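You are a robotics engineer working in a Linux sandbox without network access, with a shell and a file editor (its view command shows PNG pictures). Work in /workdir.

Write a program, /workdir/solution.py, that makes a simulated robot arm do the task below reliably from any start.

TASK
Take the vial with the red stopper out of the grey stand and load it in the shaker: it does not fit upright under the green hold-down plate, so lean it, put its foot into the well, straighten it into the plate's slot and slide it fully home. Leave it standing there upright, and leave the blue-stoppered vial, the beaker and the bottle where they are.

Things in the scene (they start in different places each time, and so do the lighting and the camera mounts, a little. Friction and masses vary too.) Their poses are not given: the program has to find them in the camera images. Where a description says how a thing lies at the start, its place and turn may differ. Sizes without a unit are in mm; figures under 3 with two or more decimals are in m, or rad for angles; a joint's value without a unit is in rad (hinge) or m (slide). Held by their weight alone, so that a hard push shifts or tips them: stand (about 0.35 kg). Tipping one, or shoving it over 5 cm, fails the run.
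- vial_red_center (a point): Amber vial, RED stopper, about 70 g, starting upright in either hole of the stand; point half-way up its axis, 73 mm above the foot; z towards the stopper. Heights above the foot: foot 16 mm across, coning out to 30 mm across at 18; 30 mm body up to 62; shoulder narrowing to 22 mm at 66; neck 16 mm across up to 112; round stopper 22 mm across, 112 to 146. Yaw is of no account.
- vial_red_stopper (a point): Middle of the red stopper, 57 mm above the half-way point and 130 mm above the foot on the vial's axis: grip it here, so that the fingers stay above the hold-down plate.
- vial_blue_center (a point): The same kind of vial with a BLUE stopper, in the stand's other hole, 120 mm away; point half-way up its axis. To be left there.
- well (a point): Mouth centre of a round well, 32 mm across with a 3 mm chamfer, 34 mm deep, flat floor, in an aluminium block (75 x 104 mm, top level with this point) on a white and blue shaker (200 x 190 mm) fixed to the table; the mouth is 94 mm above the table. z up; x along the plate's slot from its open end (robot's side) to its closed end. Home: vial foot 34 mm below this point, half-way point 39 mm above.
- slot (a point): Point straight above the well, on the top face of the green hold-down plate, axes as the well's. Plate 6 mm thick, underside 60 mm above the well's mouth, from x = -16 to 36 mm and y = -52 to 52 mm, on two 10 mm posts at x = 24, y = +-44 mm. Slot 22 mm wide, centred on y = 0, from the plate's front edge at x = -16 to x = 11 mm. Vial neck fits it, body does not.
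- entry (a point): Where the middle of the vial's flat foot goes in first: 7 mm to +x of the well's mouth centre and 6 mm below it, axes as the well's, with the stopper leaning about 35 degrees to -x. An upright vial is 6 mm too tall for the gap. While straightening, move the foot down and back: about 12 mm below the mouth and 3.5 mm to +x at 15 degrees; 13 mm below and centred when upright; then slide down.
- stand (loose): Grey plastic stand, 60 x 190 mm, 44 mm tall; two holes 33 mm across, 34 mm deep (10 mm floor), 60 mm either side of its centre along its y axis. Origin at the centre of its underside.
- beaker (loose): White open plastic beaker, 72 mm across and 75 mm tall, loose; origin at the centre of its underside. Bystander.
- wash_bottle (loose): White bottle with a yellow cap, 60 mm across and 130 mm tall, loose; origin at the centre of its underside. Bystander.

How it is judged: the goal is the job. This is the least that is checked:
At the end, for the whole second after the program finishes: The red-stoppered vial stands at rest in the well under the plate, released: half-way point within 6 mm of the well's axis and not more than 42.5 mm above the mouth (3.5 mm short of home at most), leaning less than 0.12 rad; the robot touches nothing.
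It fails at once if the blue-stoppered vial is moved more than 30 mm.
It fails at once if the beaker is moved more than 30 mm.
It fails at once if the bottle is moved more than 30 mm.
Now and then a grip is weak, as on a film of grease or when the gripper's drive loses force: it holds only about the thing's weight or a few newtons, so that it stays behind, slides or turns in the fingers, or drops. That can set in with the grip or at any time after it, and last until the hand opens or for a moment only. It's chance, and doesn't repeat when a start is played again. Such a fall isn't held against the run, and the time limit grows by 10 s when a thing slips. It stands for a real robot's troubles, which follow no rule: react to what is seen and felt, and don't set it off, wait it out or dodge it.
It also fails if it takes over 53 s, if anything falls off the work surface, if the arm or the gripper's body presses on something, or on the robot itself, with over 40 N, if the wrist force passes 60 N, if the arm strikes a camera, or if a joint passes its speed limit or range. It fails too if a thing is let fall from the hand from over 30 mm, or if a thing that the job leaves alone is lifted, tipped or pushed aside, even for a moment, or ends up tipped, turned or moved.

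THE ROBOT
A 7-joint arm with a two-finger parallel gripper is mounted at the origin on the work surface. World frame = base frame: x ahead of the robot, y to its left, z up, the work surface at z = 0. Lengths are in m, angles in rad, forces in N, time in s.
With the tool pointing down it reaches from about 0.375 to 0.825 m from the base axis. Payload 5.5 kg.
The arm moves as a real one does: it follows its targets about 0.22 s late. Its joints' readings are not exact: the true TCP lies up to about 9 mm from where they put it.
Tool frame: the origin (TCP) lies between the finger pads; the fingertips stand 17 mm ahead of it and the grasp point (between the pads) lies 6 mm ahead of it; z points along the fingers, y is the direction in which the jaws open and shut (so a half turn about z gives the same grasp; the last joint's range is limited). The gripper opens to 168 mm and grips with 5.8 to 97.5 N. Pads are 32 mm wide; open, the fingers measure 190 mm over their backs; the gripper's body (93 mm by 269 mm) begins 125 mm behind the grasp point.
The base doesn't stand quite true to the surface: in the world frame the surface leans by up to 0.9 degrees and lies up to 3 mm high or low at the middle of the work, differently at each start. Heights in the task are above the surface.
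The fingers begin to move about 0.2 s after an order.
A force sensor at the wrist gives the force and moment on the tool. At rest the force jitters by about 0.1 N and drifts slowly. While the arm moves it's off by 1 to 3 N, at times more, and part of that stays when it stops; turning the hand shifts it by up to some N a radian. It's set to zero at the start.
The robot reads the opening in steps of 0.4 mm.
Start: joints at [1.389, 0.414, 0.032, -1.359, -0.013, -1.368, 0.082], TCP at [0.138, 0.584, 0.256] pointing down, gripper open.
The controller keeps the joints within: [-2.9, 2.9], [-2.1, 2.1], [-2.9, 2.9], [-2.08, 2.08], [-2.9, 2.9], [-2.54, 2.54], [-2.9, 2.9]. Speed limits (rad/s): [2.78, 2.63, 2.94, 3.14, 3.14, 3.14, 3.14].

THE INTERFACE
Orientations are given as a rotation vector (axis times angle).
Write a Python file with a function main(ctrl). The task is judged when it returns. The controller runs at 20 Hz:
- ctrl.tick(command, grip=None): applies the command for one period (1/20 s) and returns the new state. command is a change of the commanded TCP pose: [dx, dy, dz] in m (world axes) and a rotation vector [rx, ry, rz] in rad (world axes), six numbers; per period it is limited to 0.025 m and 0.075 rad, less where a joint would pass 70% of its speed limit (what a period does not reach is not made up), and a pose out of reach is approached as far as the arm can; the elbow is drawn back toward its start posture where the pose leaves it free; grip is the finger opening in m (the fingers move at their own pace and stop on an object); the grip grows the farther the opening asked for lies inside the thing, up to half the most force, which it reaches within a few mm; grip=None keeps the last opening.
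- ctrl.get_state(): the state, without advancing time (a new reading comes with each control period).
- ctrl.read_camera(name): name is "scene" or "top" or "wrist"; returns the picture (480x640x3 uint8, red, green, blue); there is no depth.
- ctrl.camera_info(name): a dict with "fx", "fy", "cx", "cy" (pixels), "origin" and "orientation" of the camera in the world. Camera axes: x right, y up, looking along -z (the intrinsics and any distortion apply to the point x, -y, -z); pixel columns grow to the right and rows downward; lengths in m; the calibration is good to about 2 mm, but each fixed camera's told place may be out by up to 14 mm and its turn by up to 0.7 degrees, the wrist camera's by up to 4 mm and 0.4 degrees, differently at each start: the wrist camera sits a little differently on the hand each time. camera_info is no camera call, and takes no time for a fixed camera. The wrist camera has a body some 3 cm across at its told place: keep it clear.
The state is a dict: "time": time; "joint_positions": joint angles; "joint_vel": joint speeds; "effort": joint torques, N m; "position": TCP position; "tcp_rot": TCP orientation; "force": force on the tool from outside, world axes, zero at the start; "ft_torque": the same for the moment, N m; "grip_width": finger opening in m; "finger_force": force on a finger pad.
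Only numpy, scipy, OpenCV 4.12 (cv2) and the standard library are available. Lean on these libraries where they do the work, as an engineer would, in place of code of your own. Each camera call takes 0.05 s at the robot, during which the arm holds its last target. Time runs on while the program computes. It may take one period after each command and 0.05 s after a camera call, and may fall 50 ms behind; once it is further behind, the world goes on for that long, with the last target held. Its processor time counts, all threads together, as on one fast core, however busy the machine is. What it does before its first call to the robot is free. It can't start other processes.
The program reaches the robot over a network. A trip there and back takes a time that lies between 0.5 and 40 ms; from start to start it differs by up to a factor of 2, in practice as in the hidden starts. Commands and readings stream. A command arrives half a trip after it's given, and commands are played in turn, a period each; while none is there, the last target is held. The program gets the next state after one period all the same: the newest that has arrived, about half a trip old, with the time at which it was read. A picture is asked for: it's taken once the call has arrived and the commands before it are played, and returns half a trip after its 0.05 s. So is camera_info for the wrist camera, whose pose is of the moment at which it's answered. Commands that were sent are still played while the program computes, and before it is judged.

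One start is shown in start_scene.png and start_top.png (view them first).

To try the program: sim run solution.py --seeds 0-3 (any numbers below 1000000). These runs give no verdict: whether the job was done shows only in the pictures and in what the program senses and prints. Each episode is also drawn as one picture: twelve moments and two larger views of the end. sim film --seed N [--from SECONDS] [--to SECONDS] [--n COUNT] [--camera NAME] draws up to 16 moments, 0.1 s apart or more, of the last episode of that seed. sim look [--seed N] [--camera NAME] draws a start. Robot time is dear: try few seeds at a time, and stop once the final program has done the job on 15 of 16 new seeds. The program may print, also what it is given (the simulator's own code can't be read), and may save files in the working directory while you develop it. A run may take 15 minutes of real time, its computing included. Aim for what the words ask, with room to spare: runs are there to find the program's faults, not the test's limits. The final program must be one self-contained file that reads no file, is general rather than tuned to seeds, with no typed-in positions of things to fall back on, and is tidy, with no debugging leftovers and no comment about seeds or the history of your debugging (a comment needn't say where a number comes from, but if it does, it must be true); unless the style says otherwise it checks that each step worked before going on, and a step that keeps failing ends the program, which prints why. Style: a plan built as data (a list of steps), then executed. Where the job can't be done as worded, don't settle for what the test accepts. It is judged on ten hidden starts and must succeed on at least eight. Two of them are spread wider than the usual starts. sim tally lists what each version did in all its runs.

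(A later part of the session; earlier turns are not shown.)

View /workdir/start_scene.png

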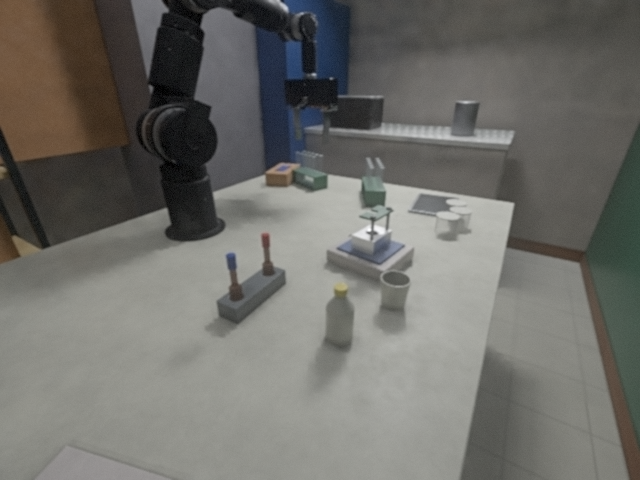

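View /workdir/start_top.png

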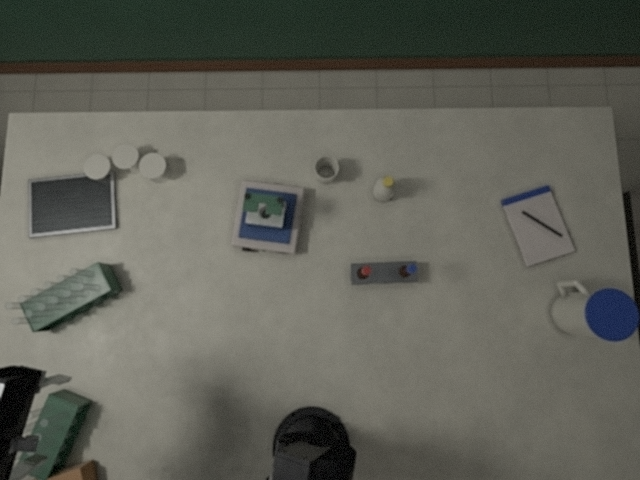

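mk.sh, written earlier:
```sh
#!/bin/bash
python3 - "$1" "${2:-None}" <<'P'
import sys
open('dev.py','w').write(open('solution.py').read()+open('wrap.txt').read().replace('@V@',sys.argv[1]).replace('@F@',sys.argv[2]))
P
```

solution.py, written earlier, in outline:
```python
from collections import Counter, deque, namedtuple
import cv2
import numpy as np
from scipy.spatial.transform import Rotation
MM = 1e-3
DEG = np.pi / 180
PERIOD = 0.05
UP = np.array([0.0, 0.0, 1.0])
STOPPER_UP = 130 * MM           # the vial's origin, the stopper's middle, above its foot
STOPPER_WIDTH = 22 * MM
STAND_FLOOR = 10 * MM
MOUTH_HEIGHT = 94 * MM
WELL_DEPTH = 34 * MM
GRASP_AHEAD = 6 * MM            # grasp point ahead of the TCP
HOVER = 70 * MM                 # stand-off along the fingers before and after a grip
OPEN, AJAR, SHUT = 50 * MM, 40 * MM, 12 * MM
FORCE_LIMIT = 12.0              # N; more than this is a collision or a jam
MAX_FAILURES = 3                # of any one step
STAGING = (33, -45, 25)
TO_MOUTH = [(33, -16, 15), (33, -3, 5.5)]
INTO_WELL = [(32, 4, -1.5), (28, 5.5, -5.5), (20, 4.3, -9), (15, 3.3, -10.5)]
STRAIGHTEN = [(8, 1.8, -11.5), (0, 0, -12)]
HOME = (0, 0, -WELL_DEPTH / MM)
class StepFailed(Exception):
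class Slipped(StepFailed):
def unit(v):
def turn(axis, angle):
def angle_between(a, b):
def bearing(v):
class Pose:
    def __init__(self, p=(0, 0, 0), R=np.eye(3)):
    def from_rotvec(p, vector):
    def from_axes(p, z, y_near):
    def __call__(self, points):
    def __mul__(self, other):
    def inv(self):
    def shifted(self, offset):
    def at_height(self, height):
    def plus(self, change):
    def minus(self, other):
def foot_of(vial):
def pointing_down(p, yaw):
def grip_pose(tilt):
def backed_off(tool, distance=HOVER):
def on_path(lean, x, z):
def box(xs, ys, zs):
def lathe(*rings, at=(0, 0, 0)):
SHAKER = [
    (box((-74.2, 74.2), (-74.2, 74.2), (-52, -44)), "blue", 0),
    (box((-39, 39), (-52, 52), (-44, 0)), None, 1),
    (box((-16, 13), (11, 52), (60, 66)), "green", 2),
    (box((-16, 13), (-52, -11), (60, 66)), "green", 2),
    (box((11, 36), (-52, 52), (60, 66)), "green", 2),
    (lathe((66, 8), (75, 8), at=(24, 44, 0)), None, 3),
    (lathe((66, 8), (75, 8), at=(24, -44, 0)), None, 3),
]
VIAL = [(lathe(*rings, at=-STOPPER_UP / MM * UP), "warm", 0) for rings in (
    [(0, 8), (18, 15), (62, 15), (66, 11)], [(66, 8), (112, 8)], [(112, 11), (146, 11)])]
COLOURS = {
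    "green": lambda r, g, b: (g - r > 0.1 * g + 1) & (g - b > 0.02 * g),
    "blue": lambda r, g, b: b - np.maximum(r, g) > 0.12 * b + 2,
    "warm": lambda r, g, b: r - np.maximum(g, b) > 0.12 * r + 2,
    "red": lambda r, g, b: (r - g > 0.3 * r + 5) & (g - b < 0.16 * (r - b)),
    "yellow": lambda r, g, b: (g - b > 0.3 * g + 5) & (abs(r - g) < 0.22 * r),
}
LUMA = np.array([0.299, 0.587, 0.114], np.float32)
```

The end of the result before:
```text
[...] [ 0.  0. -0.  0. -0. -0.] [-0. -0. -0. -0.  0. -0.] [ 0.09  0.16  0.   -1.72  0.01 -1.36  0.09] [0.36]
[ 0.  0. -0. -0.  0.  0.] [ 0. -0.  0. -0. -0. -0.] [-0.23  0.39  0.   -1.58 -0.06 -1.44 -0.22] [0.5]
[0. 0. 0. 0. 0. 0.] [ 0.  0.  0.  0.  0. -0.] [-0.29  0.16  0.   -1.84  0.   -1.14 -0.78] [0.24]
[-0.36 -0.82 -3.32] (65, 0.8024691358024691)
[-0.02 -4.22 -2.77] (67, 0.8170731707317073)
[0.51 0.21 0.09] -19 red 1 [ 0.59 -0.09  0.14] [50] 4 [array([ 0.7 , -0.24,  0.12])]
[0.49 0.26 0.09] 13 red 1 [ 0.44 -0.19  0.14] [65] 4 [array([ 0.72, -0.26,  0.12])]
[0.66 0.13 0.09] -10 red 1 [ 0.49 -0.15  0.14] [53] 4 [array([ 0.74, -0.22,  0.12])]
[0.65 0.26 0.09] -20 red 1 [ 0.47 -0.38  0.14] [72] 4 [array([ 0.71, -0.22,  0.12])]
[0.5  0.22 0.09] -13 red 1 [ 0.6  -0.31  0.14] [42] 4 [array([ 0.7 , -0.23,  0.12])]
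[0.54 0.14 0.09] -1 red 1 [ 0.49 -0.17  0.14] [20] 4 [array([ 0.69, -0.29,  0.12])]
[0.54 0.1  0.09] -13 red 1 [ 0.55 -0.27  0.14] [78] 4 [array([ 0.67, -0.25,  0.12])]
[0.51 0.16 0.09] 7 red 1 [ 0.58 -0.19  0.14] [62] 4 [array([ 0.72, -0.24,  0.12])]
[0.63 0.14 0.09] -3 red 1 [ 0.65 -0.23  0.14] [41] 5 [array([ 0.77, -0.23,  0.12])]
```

```bash
cd /workdir; ./mk.sh 1; sim run dev.py --seeds 0-2
```

```text
seed 0: ran (23.34 s, 0.12 s of it while the program computed)
  peaks (forces smoothed over 0.04 s; joint_speed as a share of its limit): {'wrist_N': 7.55, 'joint_speed': 0.38}
  printed:
    0.0 calibrate the wrist camera
        pads   p [-0.4 -0.8 -3.3] d [-0.4 -0.8 -3.3] [ 0. -0. -0.] 65 0.80
    0.0 survey the table
    0.0 look at the shaker
        shaker p [495.5 211.1  94.5] d [-0.3  1.6  0.5] [0.8 0.4 0.2] 333 0.79
        Fmax [-4.8  6.9  0.9] end [ 0.   0.  -0.2] w 49.9 ff 0.0 q [ 0.78  0.34 -0.32 -1.51  0.11 -1.31  0.78]
    2.7 choose a grip
    2.7 look at the vial
        vial   p [569.6 -87.2 131.1] d [-7.  -5.9 -8.9] [ 1.8 -0.1  0.2] 85 0.71
        Fmax [-0.2 -3.4  2.3] end [-0.1 -0.1  0. ] w 49.9 ff 0.0 q [ 0.1   0.93  0.11 -0.71 -0.33 -1.96 -0.51]
    5.0 grip the stopper
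        vial   p [571.5 -87.  133. ] d [1.9 0.3 1.9] [ 0.2 -0.2  0.1] 136 0.80
        Fmax [ 1.  -0.   1.5] end [0.3 0.  1.7] w 21.2 ff 48.7 q [ 0.08  0.83  0.04 -1.11 -0.26 -1.65 -0.5 ]
    8.0 lift the vial
        vial   p [-0.2  0.8  8.1] d [-0.4  0.8  0.9] [ 0.3  0.  -0.2] 122 0.73
        Fmax [0.8 0.6 5. ] end [-0.2 -0.2 -0.6] w 21.2 ff 48.7 q [ 0.07  0.76  0.06 -0.94 -0.28 -1.89 -0.55]
    9.2 carry it to the shaker
        vial   p [1.3 0.8 5.4] d [ 1.5  0.  -2.7] [-0.4  1.5  0.2] 76 0.44
        shaker p [494.8 210.   93.5] d [-0.7 -1.1 -1. ] [-0.1  0.2  0.1] 364 0.83
        vial   p [1.8 0.8 4.1] d [ 0.5 -0.1 -1.3] [-0.   1.3  0. ] 87 0.50
        shaker p [495.  210.   94.5] d [ 0.2 -0.   1. ] [-0.1 -0.1 -0.1] 399 0.85
        Fmax [ 7.1 -2.2  5.1] end [-0.   0.   0.4] w 21.2 ff 48.7 q [ 0.78  0.15 -0.14 -1.76  0.02 -1.21  0.93]
    12.3 bring the foot to the mouth
        vial   p [2.1 0.5 3.5] d [ 0.3 -0.2 -0.7] [ 0.   4.1 -0.1] 86 0.46
        shaker p [495.3 210.5  94.4] d [ 0.3  0.6 -0. ] [ 0.1  0.1 -0. ] 435 0.89
        Fmax [-1.6 -0.9 -0.2] end [-1.6 -0.9 -0.2] w 21.2 ff 48.7 q [ 0.68  0.24 -0.13 -1.71  0.05 -1.19  0.83]
    13.8 put the foot in
        vial   p [2.1 0.5 3.4] d [ 0.1  0.  -0.1] [ 0.2  0.7 -0.2] 78 0.42
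        shaker p [494.6 212.6  94.9] d [-0.7  2.1  0.5] [ 0.1 -0.1  0.1] 364 0.80
        Fmax [-6.  -5.  -0.5] end [ 0.3 -0.1 -1.1] w 21.2 ff 48.7 q [ 0.3   0.55  0.04 -1.3   0.22 -1.61  0.6 ]
    15.8 straighten it
        vial   p [1.9 0.4 3.7] d [-0.2 -0.1  0.4] [-0.2 -0.2  0.2] 99 0.53
        shaker p [497.3 211.4  97.9] d [ 2.7 -1.2  3. ] [-0.1 -0.9 -0.2] 293 0.66
        Fmax [-0.7 -0.2 -2.5] end [-1.   0.1 -1.9] w 21.2 ff 48.7 q [ 0.12  0.81  0.24 -0.96  0.22 -1.94  0.64]
    17.3 slide it home
        Fmax [-6.5  0.4 -0.4] end [-6.5  0.4 -0.4] w 21.2 ff 48.8 q [ 0.08  0.79  0.3  -1.03  0.18 -1.87  0.65]
    20.5 let go
        Fmax [-6.2 -0.1 -0.5] end [-1.1  0.  -1. ] w 39.8 ff 0.0 q [ 0.05  0.85  0.38 -0.77  0.13 -2.07  0.71]
    22.0 check that it is home
        shaker p [498.  211.4  98.8] d [ 0.7 -0.1  0.9] [-0.1 -0.3  0.2] 301 0.82
        vial   p [-3.   1.8 94.4] d [-3.   1.8 -1.6] [-1.   4.2  0.2] 76 0.56
    0.5588235294117647 [-3.   1.8 -1.6] 4.3501797741434105
    end 22.0 data/r_c98d99.pkl
seed 1: ran (17.88 s)
  peaks (forces smoothed over 0.04 s; joint_speed as a share of its limit): {'wrist_N': 18.69, 'joint_speed': 0.26}
  printed:
    0.0 calibrate the wrist camera
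        pads   p [-0.  -4.2 -2.8] d [-0.  -4.2 -2.8] [ 0.  0. -0.] 67 0.82
    0.0 survey the table
    0.0 look at the shaker
        shaker p [481.3 274.8  90.7] d [-0.7 -0.1 -3.3] [-0.1  1.7 -0.3] 310 0.74
        Fmax [ 3.2 -0.3 -1.1] end [0.1 0.1 0.2] w 49.9 ff 0.0 q [ 0.87  0.3  -0.27 -1.55  0.08 -1.3   0.36]
    2.3 choose a grip
    2.3 look at the vial
        vial   p [ 424.3 -186.4  130.9] d [-7.  -2.3 -9.1] [0.5 0.9 0.3] 82 0.77
        Fmax [-1.1 -1.6 -2.8] end [-0.1  0.2  0.1] w 49.9 ff 0.0 q [-0.06  0.62 -0.14 -1.25 -0.06 -1.69 -0.34]
    4.8 grip the stopper
        vial   p [ 424.2 -186.7  131.9] d [-0.  -0.2  1. ] [ 0.2 -0.7 -0. ] 134 0.86
        Fmax [2.  0.3 0.7] end [ 0.1  0.1 -0.6] w 21.2 ff 48.7 q [-0.14  0.63 -0.08 -1.46 -0.1  -1.48 -0.33]
    7.0 lift the vial
        vial   p [-1.1  1.1  6.1] d [-0.6  1.1  0.4] [ 0.5  0.5 -0.2] 124 0.78
        Fmax [ 1.4 -0.1 -2.8] end [-0.  0. -1.] w 21.2 ff 48.7 q [-0.18  0.5  -0.03 -1.22 -0.13 -1.85 -0.36]
    8.5 carry it to the shaker
        vial   p [-0.9  1.1  5.4] d [ 0.2 -0.  -0.6] [-0.  -0.1  0. ] 115 0.72
        shaker p [480.2 274.1  90.2] d [-1.1 -0.7 -0.5] [-0.1  0.2 -0. ] 259 0.66
        vial   p [-0.5  1.1  4.4] d [ 0.4  0.  -1. ] [ 0.1  0.1 -0. ] 113 0.70
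        shaker p [481.4 273.6  89.8] d [ 1.1 -0.5 -0.4] [-0.  0.  0.] 258 0.58
        Fmax [-0.3 -3.1 -0.1] end [ 0.2 -0.1 -0.1] w 21.2 ff 48.7 q [ 0.73  0.05 -0.01 -1.89 -0.05 -1.12  0.47]
    12.3 bring the foot to the mouth
        vial   p [-0.5  1.1  4.5] d [-0.1  0.   0. ] [ 0.  -0.4  0. ] 105 0.66
        shaker p [481.4 274.7  89.9] d [-0.   1.1  0.1] [ 0.1 -0.2  0. ] 365 0.78
        Fmax [-1.1 -0.8  0.4] end [-0.2  0.2 -0.4] w 21.2 ff 48.7 q [ 0.73  0.16 -0.07 -1.82 -0.03 -1.08  0.42]
    13.9 put the foot in
        vial   p [-0.3  1.3  4.5] d [0.2 0.2 0.1] [ 0.4 -0.  -0.2] 60 0.37
        shaker p [481.3 275.8  91.6] d [-0.   1.1  1.7] [ 0.1 -0.2 -0. ] 427 0.89
        Fmax [-3.3  0.4 -6.4] end [-0.1  0.9 -0.9] w 21.2 ff 48.7 q [ 0.55  0.48  0.02 -1.39  0.05 -1.48  0.3 ]
    15.9 straighten it
        Fmax [  3.1  -4.5 -16.9] end [ 0.2 -0.1  0. ] w 21.2 ff 48.7 q [ 0.54  0.49  0.04 -1.38  0.05 -1.49  0.3 ]
    straighten it met a force of 14 N
    end 16.6 data/r_b99506.pkl
seed 2: ran (17.35 s, 0.07 s of it while the program computed)
  peaks (forces smoothed over 0.04 s; joint_speed as a share of its limit): {'wrist_N': 13.57, 'joint_speed': 0.25}
  printed:
    0.0 calibrate the wrist camera
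        pads   p [-1.4 -0.6 -1.8] d [-1.4 -0.6 -1.8] [-0.  0.  0.] 65 0.80
    0.0 survey the table
    0.0 look at the shaker
        shaker p [645.2 204.6  91.9] d [-0.6  1.1 -2.1] [ 0.5  0.7 -0.8] 311 0.75
        Fmax [ 3.3 -0.   0.9] end [0.1 0.2 0.1] w 49.9 ff 0.0 q [ 0.5   0.57 -0.17 -1.14  0.09 -1.43  0.58]
    2.9 choose a grip
    2.9 look at the vial
        vial   p [ 475.3 -254.9  128.5] d [ -3.7  -0.1 -11.5] [ 1.   1.7 -0.1] 64 0.79
        Fmax [-0.9  3.   0.4] end [-0.1  0.1 -0.1] w 49.9 ff 0.0 q [-0.33  0.55 -0.09 -1.24  0.02 -1.53 -0.19]
    5.4 grip the stopper
        vial   p [ 472.3 -254.6  124.5] d [-3.   0.3 -4. ] [-0.2 -0.6 -0.1] 102 0.81
        Fmax [-0.7  0.5  1.7] end [-0.  -0.2 -0.8] w 21.2 ff 48.7 q [-0.37  0.57 -0.04 -1.45 -0.01 -1.32 -0.17]
    7.6 lift the vial
        vial   p [-1.8  0.5  9.4] d [ 0.3  0.5 -1.4] [ 0.1  1.5 -0.1] 99 0.77
        Fmax [-1.1 -0.2 -2.9] end [ 0.1 -0.1 -0.9] w 21.2 ff 48.7 q [-0.4   0.48  0.01 -1.28 -0.03 -1.59 -0.16]
    8.9 carry it to the shaker
        vial   p [-1.9  0.6  9.4] d [-0.1  0.1 -0. ] [ 0. -0. -0.] 96 0.74
        shaker p [645.4 202.9  90.9] d [ 0.2 -1.6 -1. ] [-0.1 -0.6  0.1] 287 0.86
        vial   p [-1.9  0.6  9.4] d [ 0.  0. -0.] [-0.  0. -0.] 96 0.74
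        shaker p [645.2 201.8  89.6] d [-0.2 -1.1 -1.3] [-0.  -0.1  0. ] 286 0.82
        Fmax [ 1.6 -2.7 -0.4] end [-0.   0.1 -0. ] w 21.2 ff 48.7 q [ 0.74  0.2  -0.05 -1.83 -0.35 -0.92  1.13]
    12.8 bring the foot to the mouth
        vial   p [-1.8  0.6  9.4] d [ 0.1 -0.   0. ] [ 0.  0. -0.] 78 0.60
        shaker p [645.9 202.4  90.1] d [0.6 0.6 0.5] [ 0.   0.2 -0.1] 283 0.76
        Fmax [-0.6  1.   0.1] end [-0.1 -0.1 -0.1] w 21.2 ff 48.7 q [ 0.71  0.28 -0.11 -1.78 -0.32 -0.86  1.05]
    14.2 put the foot in
        Fmax [ -1.2   6.2 -11.1] end [ 1.2 -1.  -9.7] w 21.2 ff 48.7 q [ 0.5   0.42 -0.03 -1.49 -0.11 -1.11  0.77]
    put the foot in met a force of 12 N
    end 16.1 data/r_479c62.pkl
seed 0 drawn, picture: /workdir/pics/film_6_0.png
seed 1 drawn, picture: /workdir/pics/film_6_1.png
seed 2 drawn, picture: /workdir/pics/film_6_2.png
3 run
```

```bash
cd /workdir; cat > show.py <<'E'
import sys,pickle,glob
from solution import *
import solution as S
np.set_printoptions(precision=1,suppress=True,linewidth=200)
WI=dict(fx=353.52570913913723,fy=353.52570913913723,cx=319.26054544417894,cy=235.94143597743036)
def load(n): return pickle.load(open(f'data/r_{n}.pkl','rb'))
def view(L,f): return View(cv2.imdecode(L['pics'][f[1]][1],1),WI,Pose(*f[5]))
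def draw(v,items,sc=3,size=210):
    out=[]
    for M,p in items:
        X,n,c=outline(M,p,v);px=v.project(p(X));out.append((px,n,find_edges(v,px,n,c,3)))
    px=np.vstack([o[0] for o in out]);c0=np.clip(((px.min(0)+px.max(0))/2).astype(int)-size//2,0,[640-size,480-size])
    im=cv2.resize(np.clip(v.rgb[c0[1]:c0[1]+size,c0[0]:c0[0]+size,::-1],0,255).astype(np.uint8),None,fx=sc,fy=sc,interpolation=cv2.INTER_CUBIC)
    f=lambda q:tuple(((q-c0+.5)*sc).astype(int).tolist())
    for px,n,g in out:
      for a,b,e in zip(px,n,g):
        if np.isfinite(e): cv2.line(im,f(a),f(a+b*e*4),(0,255,255),1);cv2.circle(im,f(a),1,(255,255,0),-1)
        else: cv2.circle(im,f(a),1,(255,0,255),-1)
    return im
def sheet(o,cols=3,name='m.png'):
    o=o+[o[0]*0]*(-len(o)%cols);cv2.imwrite(name,np.vstack([np.hstack(o[i:i+cols]) for i in range(0,len(o),cols)]))
if __name__=="__main__":
    L=load(sys.argv[1]);o=[]
    for f in L['fits']:
        if f[0]=='vial':
            im=draw(view(L,f),[(VIAL,Pose(*f[4])*Pose(*f[3]))],4,160);cv2.putText(im,f[7],(5,20),0,.7,(0,0,255),2);o.append(im)
    a=int(sys.argv[2]) if len(sys.argv)>2 else 0
    sheet(o[a:a+9])
E
python3 show.py c98d99; cat > ticks.py <<'E'
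from show import *
L=load(sys.argv[1]);t0,t1=map(float,sys.argv[2:4]);s=L['ticks'][0][2];T=None
d=pickle.load(open(glob.glob('data/p0*')[0],'rb'))
s=L['pics'][0][2];T=Pose.from_rotvec(s['position'],s['tcp_rot'])
for c,g,s,st in L['ticks']:
    T=T.plus(c);P=Pose.from_rotvec(s['position'],s['tcp_rot'])
    if t0<=s['time']<=t1:
        e=P.minus(T);print('%.2f'%s['time'],st[:10],'cmd',T.p*1e3,'act',P.p*1e3,'rot',np.degrees(e[3:]),'F',s['force'],'M',s['ft_torque']*10,'%.1f %.1f'%(s['grip_width']*1e3,s['finger_force']),'q3 %.2f'%s['joint_positions'][2])
E
python3 ticks.py b99506 13.5 17; echo; python3 ticks.py 479c62 14 16.2
```

View /workdir/m.png

```text
13.53 bring the  cmd [413.8 255.5 211.1] act [411.7 254.9 212.8] rot [-0. -0. -0.] F [-2.2  0.1 -1.8] M [-0.1  2.2  0. ] 21.2 48.7 q3 -0.06
13.57 bring the  cmd [413.8 255.5 211.1] act [412.5 255.  212.2] rot [-0. -0. -0.] F [-2.4 -0.2 -1.1] M [-0.2  2.3 -0. ] 21.2 48.7 q3 -0.06
13.62 bring the  cmd [413.8 255.5 211.1] act [413.2 254.8 212. ] rot [-0.  -0.  -0.1] F [-2.2 -0.2 -1.1] M [-0.3  2.4 -0. ] 21.2 48.7 q3 -0.06
13.68 bring the  cmd [413.8 255.5 211.1] act [413.8 254.6 212. ] rot [-0.  -0.  -0.1] F [-2.3 -0.3 -1. ] M [-0.3  2.3 -0.1] 21.2 48.7 q3 -0.06
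13.72 bring the  cmd [413.8 255.5 211.1] act [414.3 254.3 212. ] rot [ 0.  -0.1 -0.2] F [-2.4 -0.2 -1.3] M [-0.5  2.4 -0.1] 21.2 48.7 q3 -0.06
13.78 bring the  cmd [413.8 255.5 211.1] act [414.6 254.1 212.1] rot [ 0.  -0.1 -0.2] F [-2.1 -0.3 -1.1] M [-0.6  2.3 -0.1] 21.2 48.7 q3 -0.06
13.82 bring the  cmd [413.8 255.5 211.1] act [414.8 254.1 212.1] rot [ 0.  -0.1 -0.2] F [-2.2 -0.2 -1.4] M [-0.6  2.4 -0. ] 21.2 48.7 q3 -0.07
13.88 bring the  cmd [413.8 255.5 211.1] act [414.7 254.3 212.1] rot [ 0.  -0.1 -0.2] F [-2.1 -0.3 -1.1] M [-0.5  2.5 -0. ] 21.2 48.7 q3 -0.07
13.93 bring the  cmd [413.8 255.5 211.1] act [414.6 254.6 212. ] rot [ 0.  -0.1 -0.2] F [-2.5  0.  -1.3] M [-0.4  2.5  0. ] 21.2 48.7 q3 -0.07
14.03 put the fo cmd [413.9 255.5 211.1] act [414.2 255.3 211.9] rot [ 0.  -0.1 -0.1] F [-2.4 -0.1 -1.1] M [-0.3  2.5  0. ] 21.2 48.7 q3 -0.07
14.08 put the fo cmd [414.2 255.7 210.9] act [414.1 255.5 211.8] rot [ 0.  -0.1 -0. ] F [-2.3 -0.1 -1. ] M [-0.4  2.5 -0. ] 21.2 48.7 q3 -0.07
14.13 put the fo cmd [414.8 255.9 210.3] act [414.  255.6 211.7] rot [ 0.  -0.1 -0. ] F [-2.6 -0.1 -1. ] M [-0.4  2.6 -0. ] 21.2 48.7 q3 -0.07
14.18 put the fo cmd [415.9 256.3 209.6] act [414.1 255.8 211.7] rot [ 0.  -0.1 -0. ] F [-2.1 -0.3 -0.5] M [-0.5  2.6 -0. ] 21.2 48.7 q3 -0.07
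14.23 put the fo cmd [417.1 256.8 208.6] act [414.3 256.  211.5] rot [ 0.  -0.2 -0. ] F [-2.7 -0.3 -0.4] M [-0.4  2.8  0. ] 21.2 48.7 q3 -0.07
14.28 put the fo cmd [418.4 257.3 207.6] act [414.8 256.2 211.2] rot [ 0.1 -0.2  0. ] F [-2.9 -0.2 -0.5] M [-0.5  2.7 -0.1] 21.2 48.7 q3 -0.07
14.33 put the fo cmd [419.8 257.8 206.6] act [415.5 256.6 210.7] rot [ 0.1 -0.3  0. ] F [-2.8 -0.6 -0.6] M [-0.7  2.6 -0.1] 21.2 48.7 q3 -0.08
14.38 put the fo cmd [421.1 258.4 205.6] act [416.3 257.2 210. ] rot [ 0.1 -0.3  0. ] F [-2.8 -0.5 -0.4] M [-0.6  2.5 -0.1] 21.2 48.7 q3 -0.08
14.43 put the fo cmd [422.6 258.8 205. ] act [417.2 258.  209.2] rot [ 0.1 -0.5  0.1] F [-2.5 -0.  -1.1] M [-0.6  2.5  0. ] 21.2 48.8 q3 -0.08
14.48 put the fo cmd [424.2 259.3 205. ] act [418.  258.9 208.2] rot [ 0.3 -1.2  0.2] F [-3.4 -0.1 -1.6] M [-0.8  3.  -0.1] 21.2 48.7 q3 -0.08
14.53 put the fo cmd [425.9 259.8 205.1] act [419.3 260.1 207.3] rot [ 0.5 -1.8  0.2] F [-5.6 -3.1 -2.2] M [-11.    9.5  -1.9] 21.2 48.8 q3 -0.08
14.58 put the fo cmd [427.6 260.2 205.1] act [420.9 260.8 206.7] rot [ 0.7 -2.2  0.2] F [-5.5 -2.7 -2.5] M [-11.   10.6  -1.7] 21.2 48.8 q3 -0.08
14.63 put the fo cmd [429.3 260.7 205.2] act [422.3 260.5 206.4] rot [ 0.7 -2.5  0.2] F [-5.  -2.4 -2.1] M [-8.6  9.4 -1.2] 21.2 48.8 q3 -0.08
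14.68 put the fo cmd [431.  261.2 205.2] act [424.6 259.9 206.4] rot [ 0.8 -2.7  0. ] F [-4.2 -2.6 -1.9] M [-7.6  7.8 -1. ] 21.2 48.8 q3 -0.08
14.73 put the fo cmd [432.6 261.6 205.5] act [426.9 259.5 206.4] rot [ 0.8 -3.  -0.1] F [-6.2 -0.6 -1.5] M [-0.3 13.4  0.6] 21.2 48.8 q3 -0.08
14.78 put the fo cmd [434.3 262.1 205.9] act [428.7 259.8 206.2] rot [ 0.9 -3.1 -0.2] F [-6.9 -0.4 -2.1] M [ 0.7 17.5  0.7] 21.2 48.7 q3 -0.07
14.83 put the fo cmd [435.9 262.5 206.2] act [430.1 260.3 206. ] rot [ 0.9 -3.2 -0.2] F [-8.   0.1 -2. ] M [ 0.4 19.6  0.6] 21.2 48.8 q3 -0.07
14.88 put the fo cmd [437.6 263.  206.6] act [431.6 260.7 205.8] rot [ 0.9 -3.3 -0.2] F [-8.4 -0.3 -1.4] M [ 0.2 21.4  0.6] 21.2 48.8 q3 -0.07
14.93 put the fo cmd [439.2 263.4 206.9] act [433.2 261.2 205.9] rot [ 0.9 -3.4 -0.2] F [-5.6  0.3 -7.3] M [ 1.7 11.8  0.4] 21.2 48.8 q3 -0.06
14.98 put the fo cmd [440.9 263.9 207.3] act [435.3 261.8 206. ] rot [ 0.9 -3.5 -0.2] F [-3.9  0.9 -7.4] M [4.4 8.5 0.6] 21.2 48.8 q3 -0.06
15.03 put the fo cmd [442.5 264.3 207.6] act [437.3 262.4 206.2] rot [ 1.  -3.5 -0.2] F [-4.1  0.7 -7.4] M [5.4 8.4 0.6] 21.2 48.8 q3 -0.05
15.08 put the fo cmd [444.2 264.8 208. ] act [439.1 263.  206.5] rot [ 1.  -3.6 -0.2] F [-4.   1.4 -6.4] M [6.3 7.5 0.5] 21.2 48.8 q3 -0.05
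15.13 put the fo cmd [445.8 265.3 208.3] act [440.9 263.5 206.8] rot [ 1.  -3.6 -0.2] F [-4.3  1.5 -6.3] M [6.9 6.6 0.4] 21.2 48.8 q3 -0.04
15.18 put the fo cmd [447.5 265.7 208.7] act [442.6 264.  207.2] rot [ 1.  -3.6 -0.2] F [-4.2  1.7 -6.5] M [7.3 5.9 0.3] 21.2 48.8 q3 -0.04
15.23 put the fo cmd [449.1 266.2 208.9] act [444.3 264.5 207.5] rot [ 1.  -3.6 -0.2] F [-4.4  2.2 -6.1] M [7.7 5.  0.1] 21.2 48.8 q3 -0.03
15.28 put the fo cmd [450.8 266.6 209.2] act [446.1 265.  207.8] rot [ 1.  -3.6 -0.2] F [-4.1  2.7 -5.4] M [8.  4.  0.1] 21.2 48.8 q3 -0.03
15.33 put the fo cmd [452.5 267.1 209.4] act [447.8 265.5 208.2] rot [ 1.  -3.6 -0.2] F [-3.6  1.7 -4.8] M [ 8.2  3.  -0.1] 21.2 48.8 q3 -0.02
15.38 put the fo cmd [454.1 267.5 209.7] act [449.6 266.  208.5] rot [ 1.  -3.6 -0.2] F [-2.9  1.4 -3.6] M [ 8.1  2.1 -0.2] 21.2 48.8 q3 -0.02
15.43 put the fo cmd [455.3 267.9 209.9] act [451.3 266.5 208.8] rot [ 0.9 -3.4 -0.2] F [-3.7  1.5 -2.5] M [ 8.1  1.1 -0.3] 21.2 48.8 q3 -0.01
15.48 put the fo cmd [456.2 268.1 210. ] act [453.1 267.  209. ] rot [ 0.8 -3.1 -0.2] F [-3.1  1.3 -2.3] M [ 7.2  0.1 -0.5] 21.2 48.8 q3 -0.01
15.53 put the fo cmd [456.5 268.2 210. ] act [454.9 267.4 209.1] rot [ 0.7 -2.5 -0.2] F [-2.7  1.7 -1.9] M [ 5.7 -1.4 -0.3] 21.2 48.8 q3 0.00
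15.58 put the fo cmd [456.6 268.2 210.1] act [456.6 267.6 209. ] rot [ 0.5 -1.9 -0.2] F [-2.3  0.2 -1.7] M [ 3.1 -3.2 -0.2] 21.2 48.7 q3 0.01
15.63 put the fo cmd [456.6 268.2 210.1] act [457.7 267.7 208.8] rot [ 0.3 -1.4 -0.2] F [-1.7 -0.1 -1. ] M [ 1.7 -4.2 -0.1] 21.2 48.7 q3 0.01
15.68 put the fo cmd [456.6 268.2 210.1] act [458.1 267.6 208.6] rot [ 0.2 -1.  -0.2] F [-1.4  0.2 -1.3] M [ 1.4 -4.6  0. ] 21.2 48.7 q3 0.01
15.73 put the fo cmd [456.6 268.2 210.1] act [457.9 267.6 208.7] rot [ 0.1 -0.6 -0.2] F [-1.6  0.4 -1.3] M [ 1.5 -4.5 -0. ] 21.2 48.7 q3 0.02
15.78 put the fo cmd [456.6 268.2 210.1] act [457.5 267.7 209.1] rot [ 0.1 -0.4 -0.1] F [-1.9  0.  -1.4] M [ 1.3 -4.3  0. ] 21.2 48.7 q3 0.02
15.83 put the fo cmd [456.6 268.2 210.1] act [457.1 267.9 209.7] rot [ 0.1 -0.3 -0.1] F [-2.   0.  -1.5] M [ 2.3 -4.2 -0. ] 21.2 48.7 q3 0.02
15.88 put the fo cmd [456.6 268.2 210.1] act [456.9 268.2 210.2] rot [ 0.1 -0.2 -0.1] F [-2.4  0.7 -1.8] M [ 4.1 -3.8 -0.2] 21.2 48.7 q3 0.02
15.98 straighten cmd [456.7 268.3 210.1] act [456.6 268.7 210.7] rot [ 0.1 -0.2 -0. ] F [-0.3 -1.9 -7.3] M [ -4.2 -11.9   0.6] 21.2 48.8 q3 0.03
16.03 straighten cmd [457.1 268.4 210.2] act [456.5 268.7 210.8] rot [ 0.2 -0.4  0. ] F [-0.2 -2.3 -9.2] M [ -4.7 -13.8   0.7] 21.2 48.8 q3 0.03
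16.08 straighten cmd [457.9 268.7 210.4] act [456.5 268.7 210.9] rot [ 0.3 -0.7  0. ] F [  0.4  -2.7 -10.8] M [ -4.9 -15.6   0.8] 21.2 48.8 q3 0.03
16.13 straighten cmd [459.1 269.1 210.7] act [456.4 268.7 211.1] rot [ 0.5 -1.2  0. ] F [  0.6  -3.  -13.6] M [ -6.2 -18.2   1. ] 21.2 48.8 q3 0.03
16.18 straighten cmd [460.6 269.7 211.1] act [456.6 268.8 211.3] rot [ 0.6 -1.7  0. ] F [  1.1  -3.4 -17.2] M [ -8.4 -21.6   1.2] 21.2 48.8 q3 0.03
16.23 straighten cmd [456.9 268.5 209.9] act [456.9 269.1 211.5] rot [-0.1  0.3  0. ] F [  0.7  -4.6 -17.7] M [-12.6 -20.2   1.7] 21.2 48.8 q3 0.03
16.28 straighten cmd [456.9 268.5 209.9] act [457.7 269.4 211.3] rot [-0.2  0.6  0. ] F [-1.3 -4.9 -4.7] M [-14.7  -7.2   1.9] 21.2 48.8 q3 0.04
16.33 straighten cmd [456.9 268.5 209.9] act [458.1 269.7 210.5] rot [-0.2  0.6  0. ] F [-2.3 -0.9 -3.9] M [-0.9 -5.4  0.2] 21.2 48.8 q3 0.04
16.38 straighten cmd [456.9 268.5 209.9] act [457.6 269.4 210.4] rot [-0.2  0.7  0. ] F [-2.  -0.7 -1.5] M [ 0.3 -4.8  0.1] 21.2 48.7 q3 0.04
16.43 straighten cmd [456.9 268.5 209.9] act [457.4 269.3 210. ] rot [-0.1  0.6  0. ] F [-1.7 -0.1 -0.8] M [ 1.6 -4.8 -0. ] 21.2 48.7 q3 0.04
16.48 straighten cmd [456.9 268.5 209.9] act [457.  269.1 209.8] rot [-0.1  0.5 -0. ] F [-2.1 -0.3 -0.9] M [ 1.5 -4.7 -0.1] 21.2 48.7 q3 0.04
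16.53 straighten cmd [456.9 268.5 209.9] act [456.8 268.9 209.9] rot [-0.   0.4 -0. ] F [-2.3  0.1 -0.9] M [ 1.4 -4.2 -0. ] 21.2 48.7 q3 0.04
16.58 straighten cmd [456.9 268.5 209.9] act [456.9 268.6 210.3] rot [-0.   0.2 -0. ] F [-2.1 -0.3 -0.8] M [ 1.  -4.4  0. ] 21.2 48.7 q3 0.04

14.00 bring the  cmd [572.2 220.3 213.6] act [570.1 220.6 215.1] rot [-0.1 -0.  -0. ] F [-1.3 -0.8 -1.3] M [ 2.2  8.1 -0.1] 21.2 48.7 q3 -0.10
14.05 bring the  cmd [572.2 220.3 213.6] act [570.9 220.4 214.6] rot [-0.1 -0.  -0. ] F [-1.  -0.2 -1.1] M [ 2.4  8.2 -0. ] 21.2 48.7 q3 -0.10
14.10 bring the  cmd [572.2 220.3 213.6] act [571.5 220.1 214.4] rot [-0.  -0.  -0.1] F [-0.8 -0.5 -1.1] M [2.4 8.4 0. ] 21.2 48.7 q3 -0.11
14.15 bring the  cmd [572.2 220.3 213.6] act [572.  219.6 214.4] rot [-0.  -0.  -0.1] F [-0.9 -0.3 -0.9] M [ 2.4  8.5 -0. ] 21.2 48.7 q3 -0.11
14.20 bring the  cmd [572.2 220.3 213.6] act [572.4 219.1 214.4] rot [-0.  -0.1 -0.2] F [-1.3 -0.5 -0.9] M [ 2.3  8.3 -0. ] 21.2 48.7 q3 -0.11
14.30 put the fo cmd [572.3 220.3 213.6] act [573.  218.4 214.6] rot [-0.  -0.1 -0.2] F [-0.9 -0.4 -1. ] M [ 2.   8.1 -0.1] 21.2 48.7 q3 -0.11
14.35 put the fo cmd [572.6 220.2 213.4] act [573.  218.5 214.5] rot [-0.  -0.1 -0.2] F [-1.3 -0.6 -1.1] M [ 2.1  8.3 -0.2] 21.2 48.7 q3 -0.11
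14.40 put the fo cmd [573.4 220.1 213. ] act [572.9 218.9 214.5] rot [-0.  -0.2 -0.1] F [-1.1 -0.7 -1.2] M [ 2.2  8.3 -0.1] 21.2 48.7 q3 -0.11
14.45 put the fo cmd [574.5 219.9 212.4] act [572.9 219.4 214.3] rot [-0.  -0.3 -0.1] F [-1.5 -0.4 -1. ] M [ 2.2  8.6 -0.1] 21.2 48.7 q3 -0.11
14.50 put the fo cmd [575.9 219.7 211.7] act [573.1 219.9 214.2] rot [-0.1 -0.5  0. ] F [-1.6 -0.6 -1.1] M [ 2.3  8.7 -0. ] 21.2 48.7 q3 -0.12
14.55 put the fo cmd [577.4 219.5 210.9] act [573.6 220.7 214. ] rot [-0.  -0.6  0.1] F [-1.9 -0.6 -1.3] M [ 2.   8.4 -0.2] 21.2 48.7 q3 -0.12
14.60 put the fo cmd [578.9 219.3 210.2] act [574.4 222.1 213.7] rot [-0.  -0.8  0.2] F [-1.9 -0.  -0.6] M [ 2.2  8.7 -0.1] 21.2 48.7 q3 -0.12
14.65 put the fo cmd [580.4 219.1 209.4] act [575.5 223.4 213.3] rot [ 0.  -0.9  0.4] F [-1.8  0.4 -0.6] M [2.8 8.7 0.2] 21.2 48.7 q3 -0.12
14.70 put the fo cmd [581.9 218.8 208.7] act [577.  223.9 212.8] rot [ 0.1 -1.   0.4] F [-0.9  0.7 -0.5] M [3.5 7.9 0.5] 21.2 48.7 q3 -0.12
14.75 put the fo cmd [583.6 218.4 208.7] act [578.3 223.1 212.1] rot [-0.1 -1.4  0.3] F [-1.3  0.  -0.6] M [2.7 8.8 0.1] 21.2 48.7 q3 -0.12
14.80 put the fo cmd [585.2 218.  208.8] act [579.5 221.5 211.2] rot [-0.3 -1.8  0.2] F [-2.1  0.1 -1.1] M [2.8 8.4 0.1] 21.2 48.7 q3 -0.12
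14.85 put the fo cmd [586.8 217.6 208.9] act [580.7 219.4 210.5] rot [-0.5 -2.1  0.1] F [-1.5 -0.4 -1.9] M [ 1.7  8.5 -0.3] 21.2 48.7 q3 -0.12
14.90 put the fo cmd [588.5 217.2 209. ] act [582.2 217.8 210.1] rot [-0.6 -2.3 -0. ] F [-1.5 -1.  -1.2] M [ 1.7  8.2 -0.2] 21.2 48.7 q3 -0.11
14.95 put the fo cmd [590.1 216.7 209.1] act [583.9 217.3 209.9] rot [-0.7 -2.5 -0.1] F [-2.7 -0.1 -1.4] M [ 5.5 10.3  1.1] 21.2 48.7 q3 -0.11
15.00 put the fo cmd [591.8 216.3 209.2] act [585.6 217.3 209.9] rot [-0.7 -2.6 -0.1] F [-2.8  1.  -1.4] M [ 6.6 10.6  1.5] 21.2 48.7 q3 -0.10
15.05 put the fo cmd [593.4 215.9 209.6] act [587.4 217.3 209.9] rot [-0.7 -2.8 -0.1] F [-2.9  1.4 -1.4] M [ 7.4 12.6  1.5] 21.2 48.7 q3 -0.10
15.10 put the fo cmd [594.9 215.5 209.9] act [589.  217.  209.8] rot [-0.8 -3.  -0.1] F [-4.9  3.  -1.6] M [10.3 15.4  2.3] 21.2 48.8 q3 -0.09
15.15 put the fo cmd [596.5 215.1 210.3] act [590.4 216.6 209.8] rot [-0.8 -3.  -0.1] F [-4.6  3.7 -1.9] M [14.  18.2  3.2] 21.2 48.8 q3 -0.09
15.20 put the fo cmd [598.1 214.7 210.7] act [591.9 216.2 209.8] rot [-0.8 -3.1 -0.2] F [-5.2  5.  -2.4] M [16.6 21.   3.6] 21.2 48.8 q3 -0.08
15.25 put the fo cmd [599.7 214.3 211.1] act [593.3 215.9 210. ] rot [-0.8 -3.1 -0.2] F [-7.4  5.2 -2.5] M [18.2 24.   3.7] 21.2 48.8 q3 -0.07
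15.30 put the fo cmd [601.3 213.8 211.4] act [594.8 215.6 210.2] rot [-0.8 -3.2 -0.2] F [-7.9  5.4 -2. ] M [19.7 27.   3.7] 21.2 48.8 q3 -0.07
15.35 put the fo cmd [602.9 213.4 211.8] act [596.2 215.3 210.4] rot [-0.8 -3.2 -0.2] F [-8.7  6.  -1.9] M [21.  29.2  3.7] 21.2 48.8 q3 -0.06
15.40 put the fo cmd [604.5 213.  212.2] act [597.7 214.9 210.6] rot [-0.8 -3.2 -0.2] F [ -5.2   3.1 -10.1] M [16.8 23.7  2.8] 21.2 48.8 q3 -0.05
15.45 put the fo cmd [606.1 212.6 212.6] act [599.4 214.4 210.7] rot [-0.8 -3.2 -0.2] F [ -3.5   4.6 -10.3] M [21.  20.5  3.8] 21.2 48.8 q3 -0.05
15.50 put the fo cmd [607.7 212.2 213. ] act [601.  214.  210.9] rot [-0.8 -3.2 -0.2] F [ -4.3   5.8 -10.4] M [22.6 20.6  4. ] 21.2 48.8 q3 -0.04
15.55 put the fo cmd [609.4 211.8 213.3] act [602.7 213.7 211.2] rot [-0.8 -3.2 -0.2] F [ -2.3   5.6 -12. ] M [22.4 15.6  4.3] 21.2 48.8 q3 -0.03
15.60 put the fo cmd [611.  211.4 213.5] act [604.5 213.4 211.5] rot [-0.8 -3.2 -0.2] F [ -2.8   5.4 -11.8] M [23.2 15.9  4.2] 21.2 48.8 q3 -0.03
15.65 put the fo cmd [607.6 212.8 211.9] act [606.1 213.1 211.9] rot [-0.2 -0.8 -0.1] F [ -2.4   5.8 -11.9] M [22.8 15.8  3.8] 21.2 48.8 q3 -0.02
15.70 put the fo cmd [604.2 214.2 210.3] act [608.5 212.7 212. ] rot [ 0.4  1.3 -0.1] F [-1.5  4.2 -9.7] M [17.4 13.4  2.6] 21.2 48.8 q3 -0.01
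15.75 put the fo cmd [604.2 214.2 210.3] act [610.6 212.1 211.3] rot [ 0.4  1.3 -0.2] F [ 5.7  3.9 -5. ] M [19.1 -6.1  3.9] 21.2 48.8 q3 -0.01
15.80 put the fo cmd [604.2 214.2 210.3] act [609.3 212.3 210.1] rot [ 0.4  1.4 -0.2] F [ 0.2  0.9 -1.3] M [3.8 2.  0.6] 21.2 48.7 q3 -0.01
15.85 put the fo cmd [604.2 214.2 210.3] act [607.5 212.3 209. ] rot [ 0.2  1.2 -0.2] F [-0.8 -0.  -1.5] M [ 1.3  3.1 -0.1] 21.2 48.7 q3 -0.02
15.90 put the fo cmd [604.2 214.2 210.3] act [605.4 212.5 208.6] rot [ 0.1  0.9 -0.1] F [-1.1  0.1 -1.8] M [ 1.1  4.3 -0.2] 21.2 48.7 q3 -0.02
15.95 put the fo cmd [604.2 214.2 210.3] act [604.  213.1 209.2] rot [ 0.   0.7 -0.1] F [-0.8  0.1 -2.7] M [4.4 4.7 0.6] 21.2 48.7 q3 -0.02
16.00 put the fo cmd [604.2 214.2 210.3] act [603.6 214.1 210.1] rot [0.  0.4 0. ] F [-1.4  0.6 -3.4] M [6.8 4.8 1.1] 21.2 48.7 q3 -0.03
16.05 put the fo cmd [604.2 214.2 210.3] act [603.5 214.8 210.9] rot [0.  0.3 0.1] F [ -0.   -1.5 -10.5] M [-1.4  7.4 -0.8] 21.2 48.7 q3 -0.03
```

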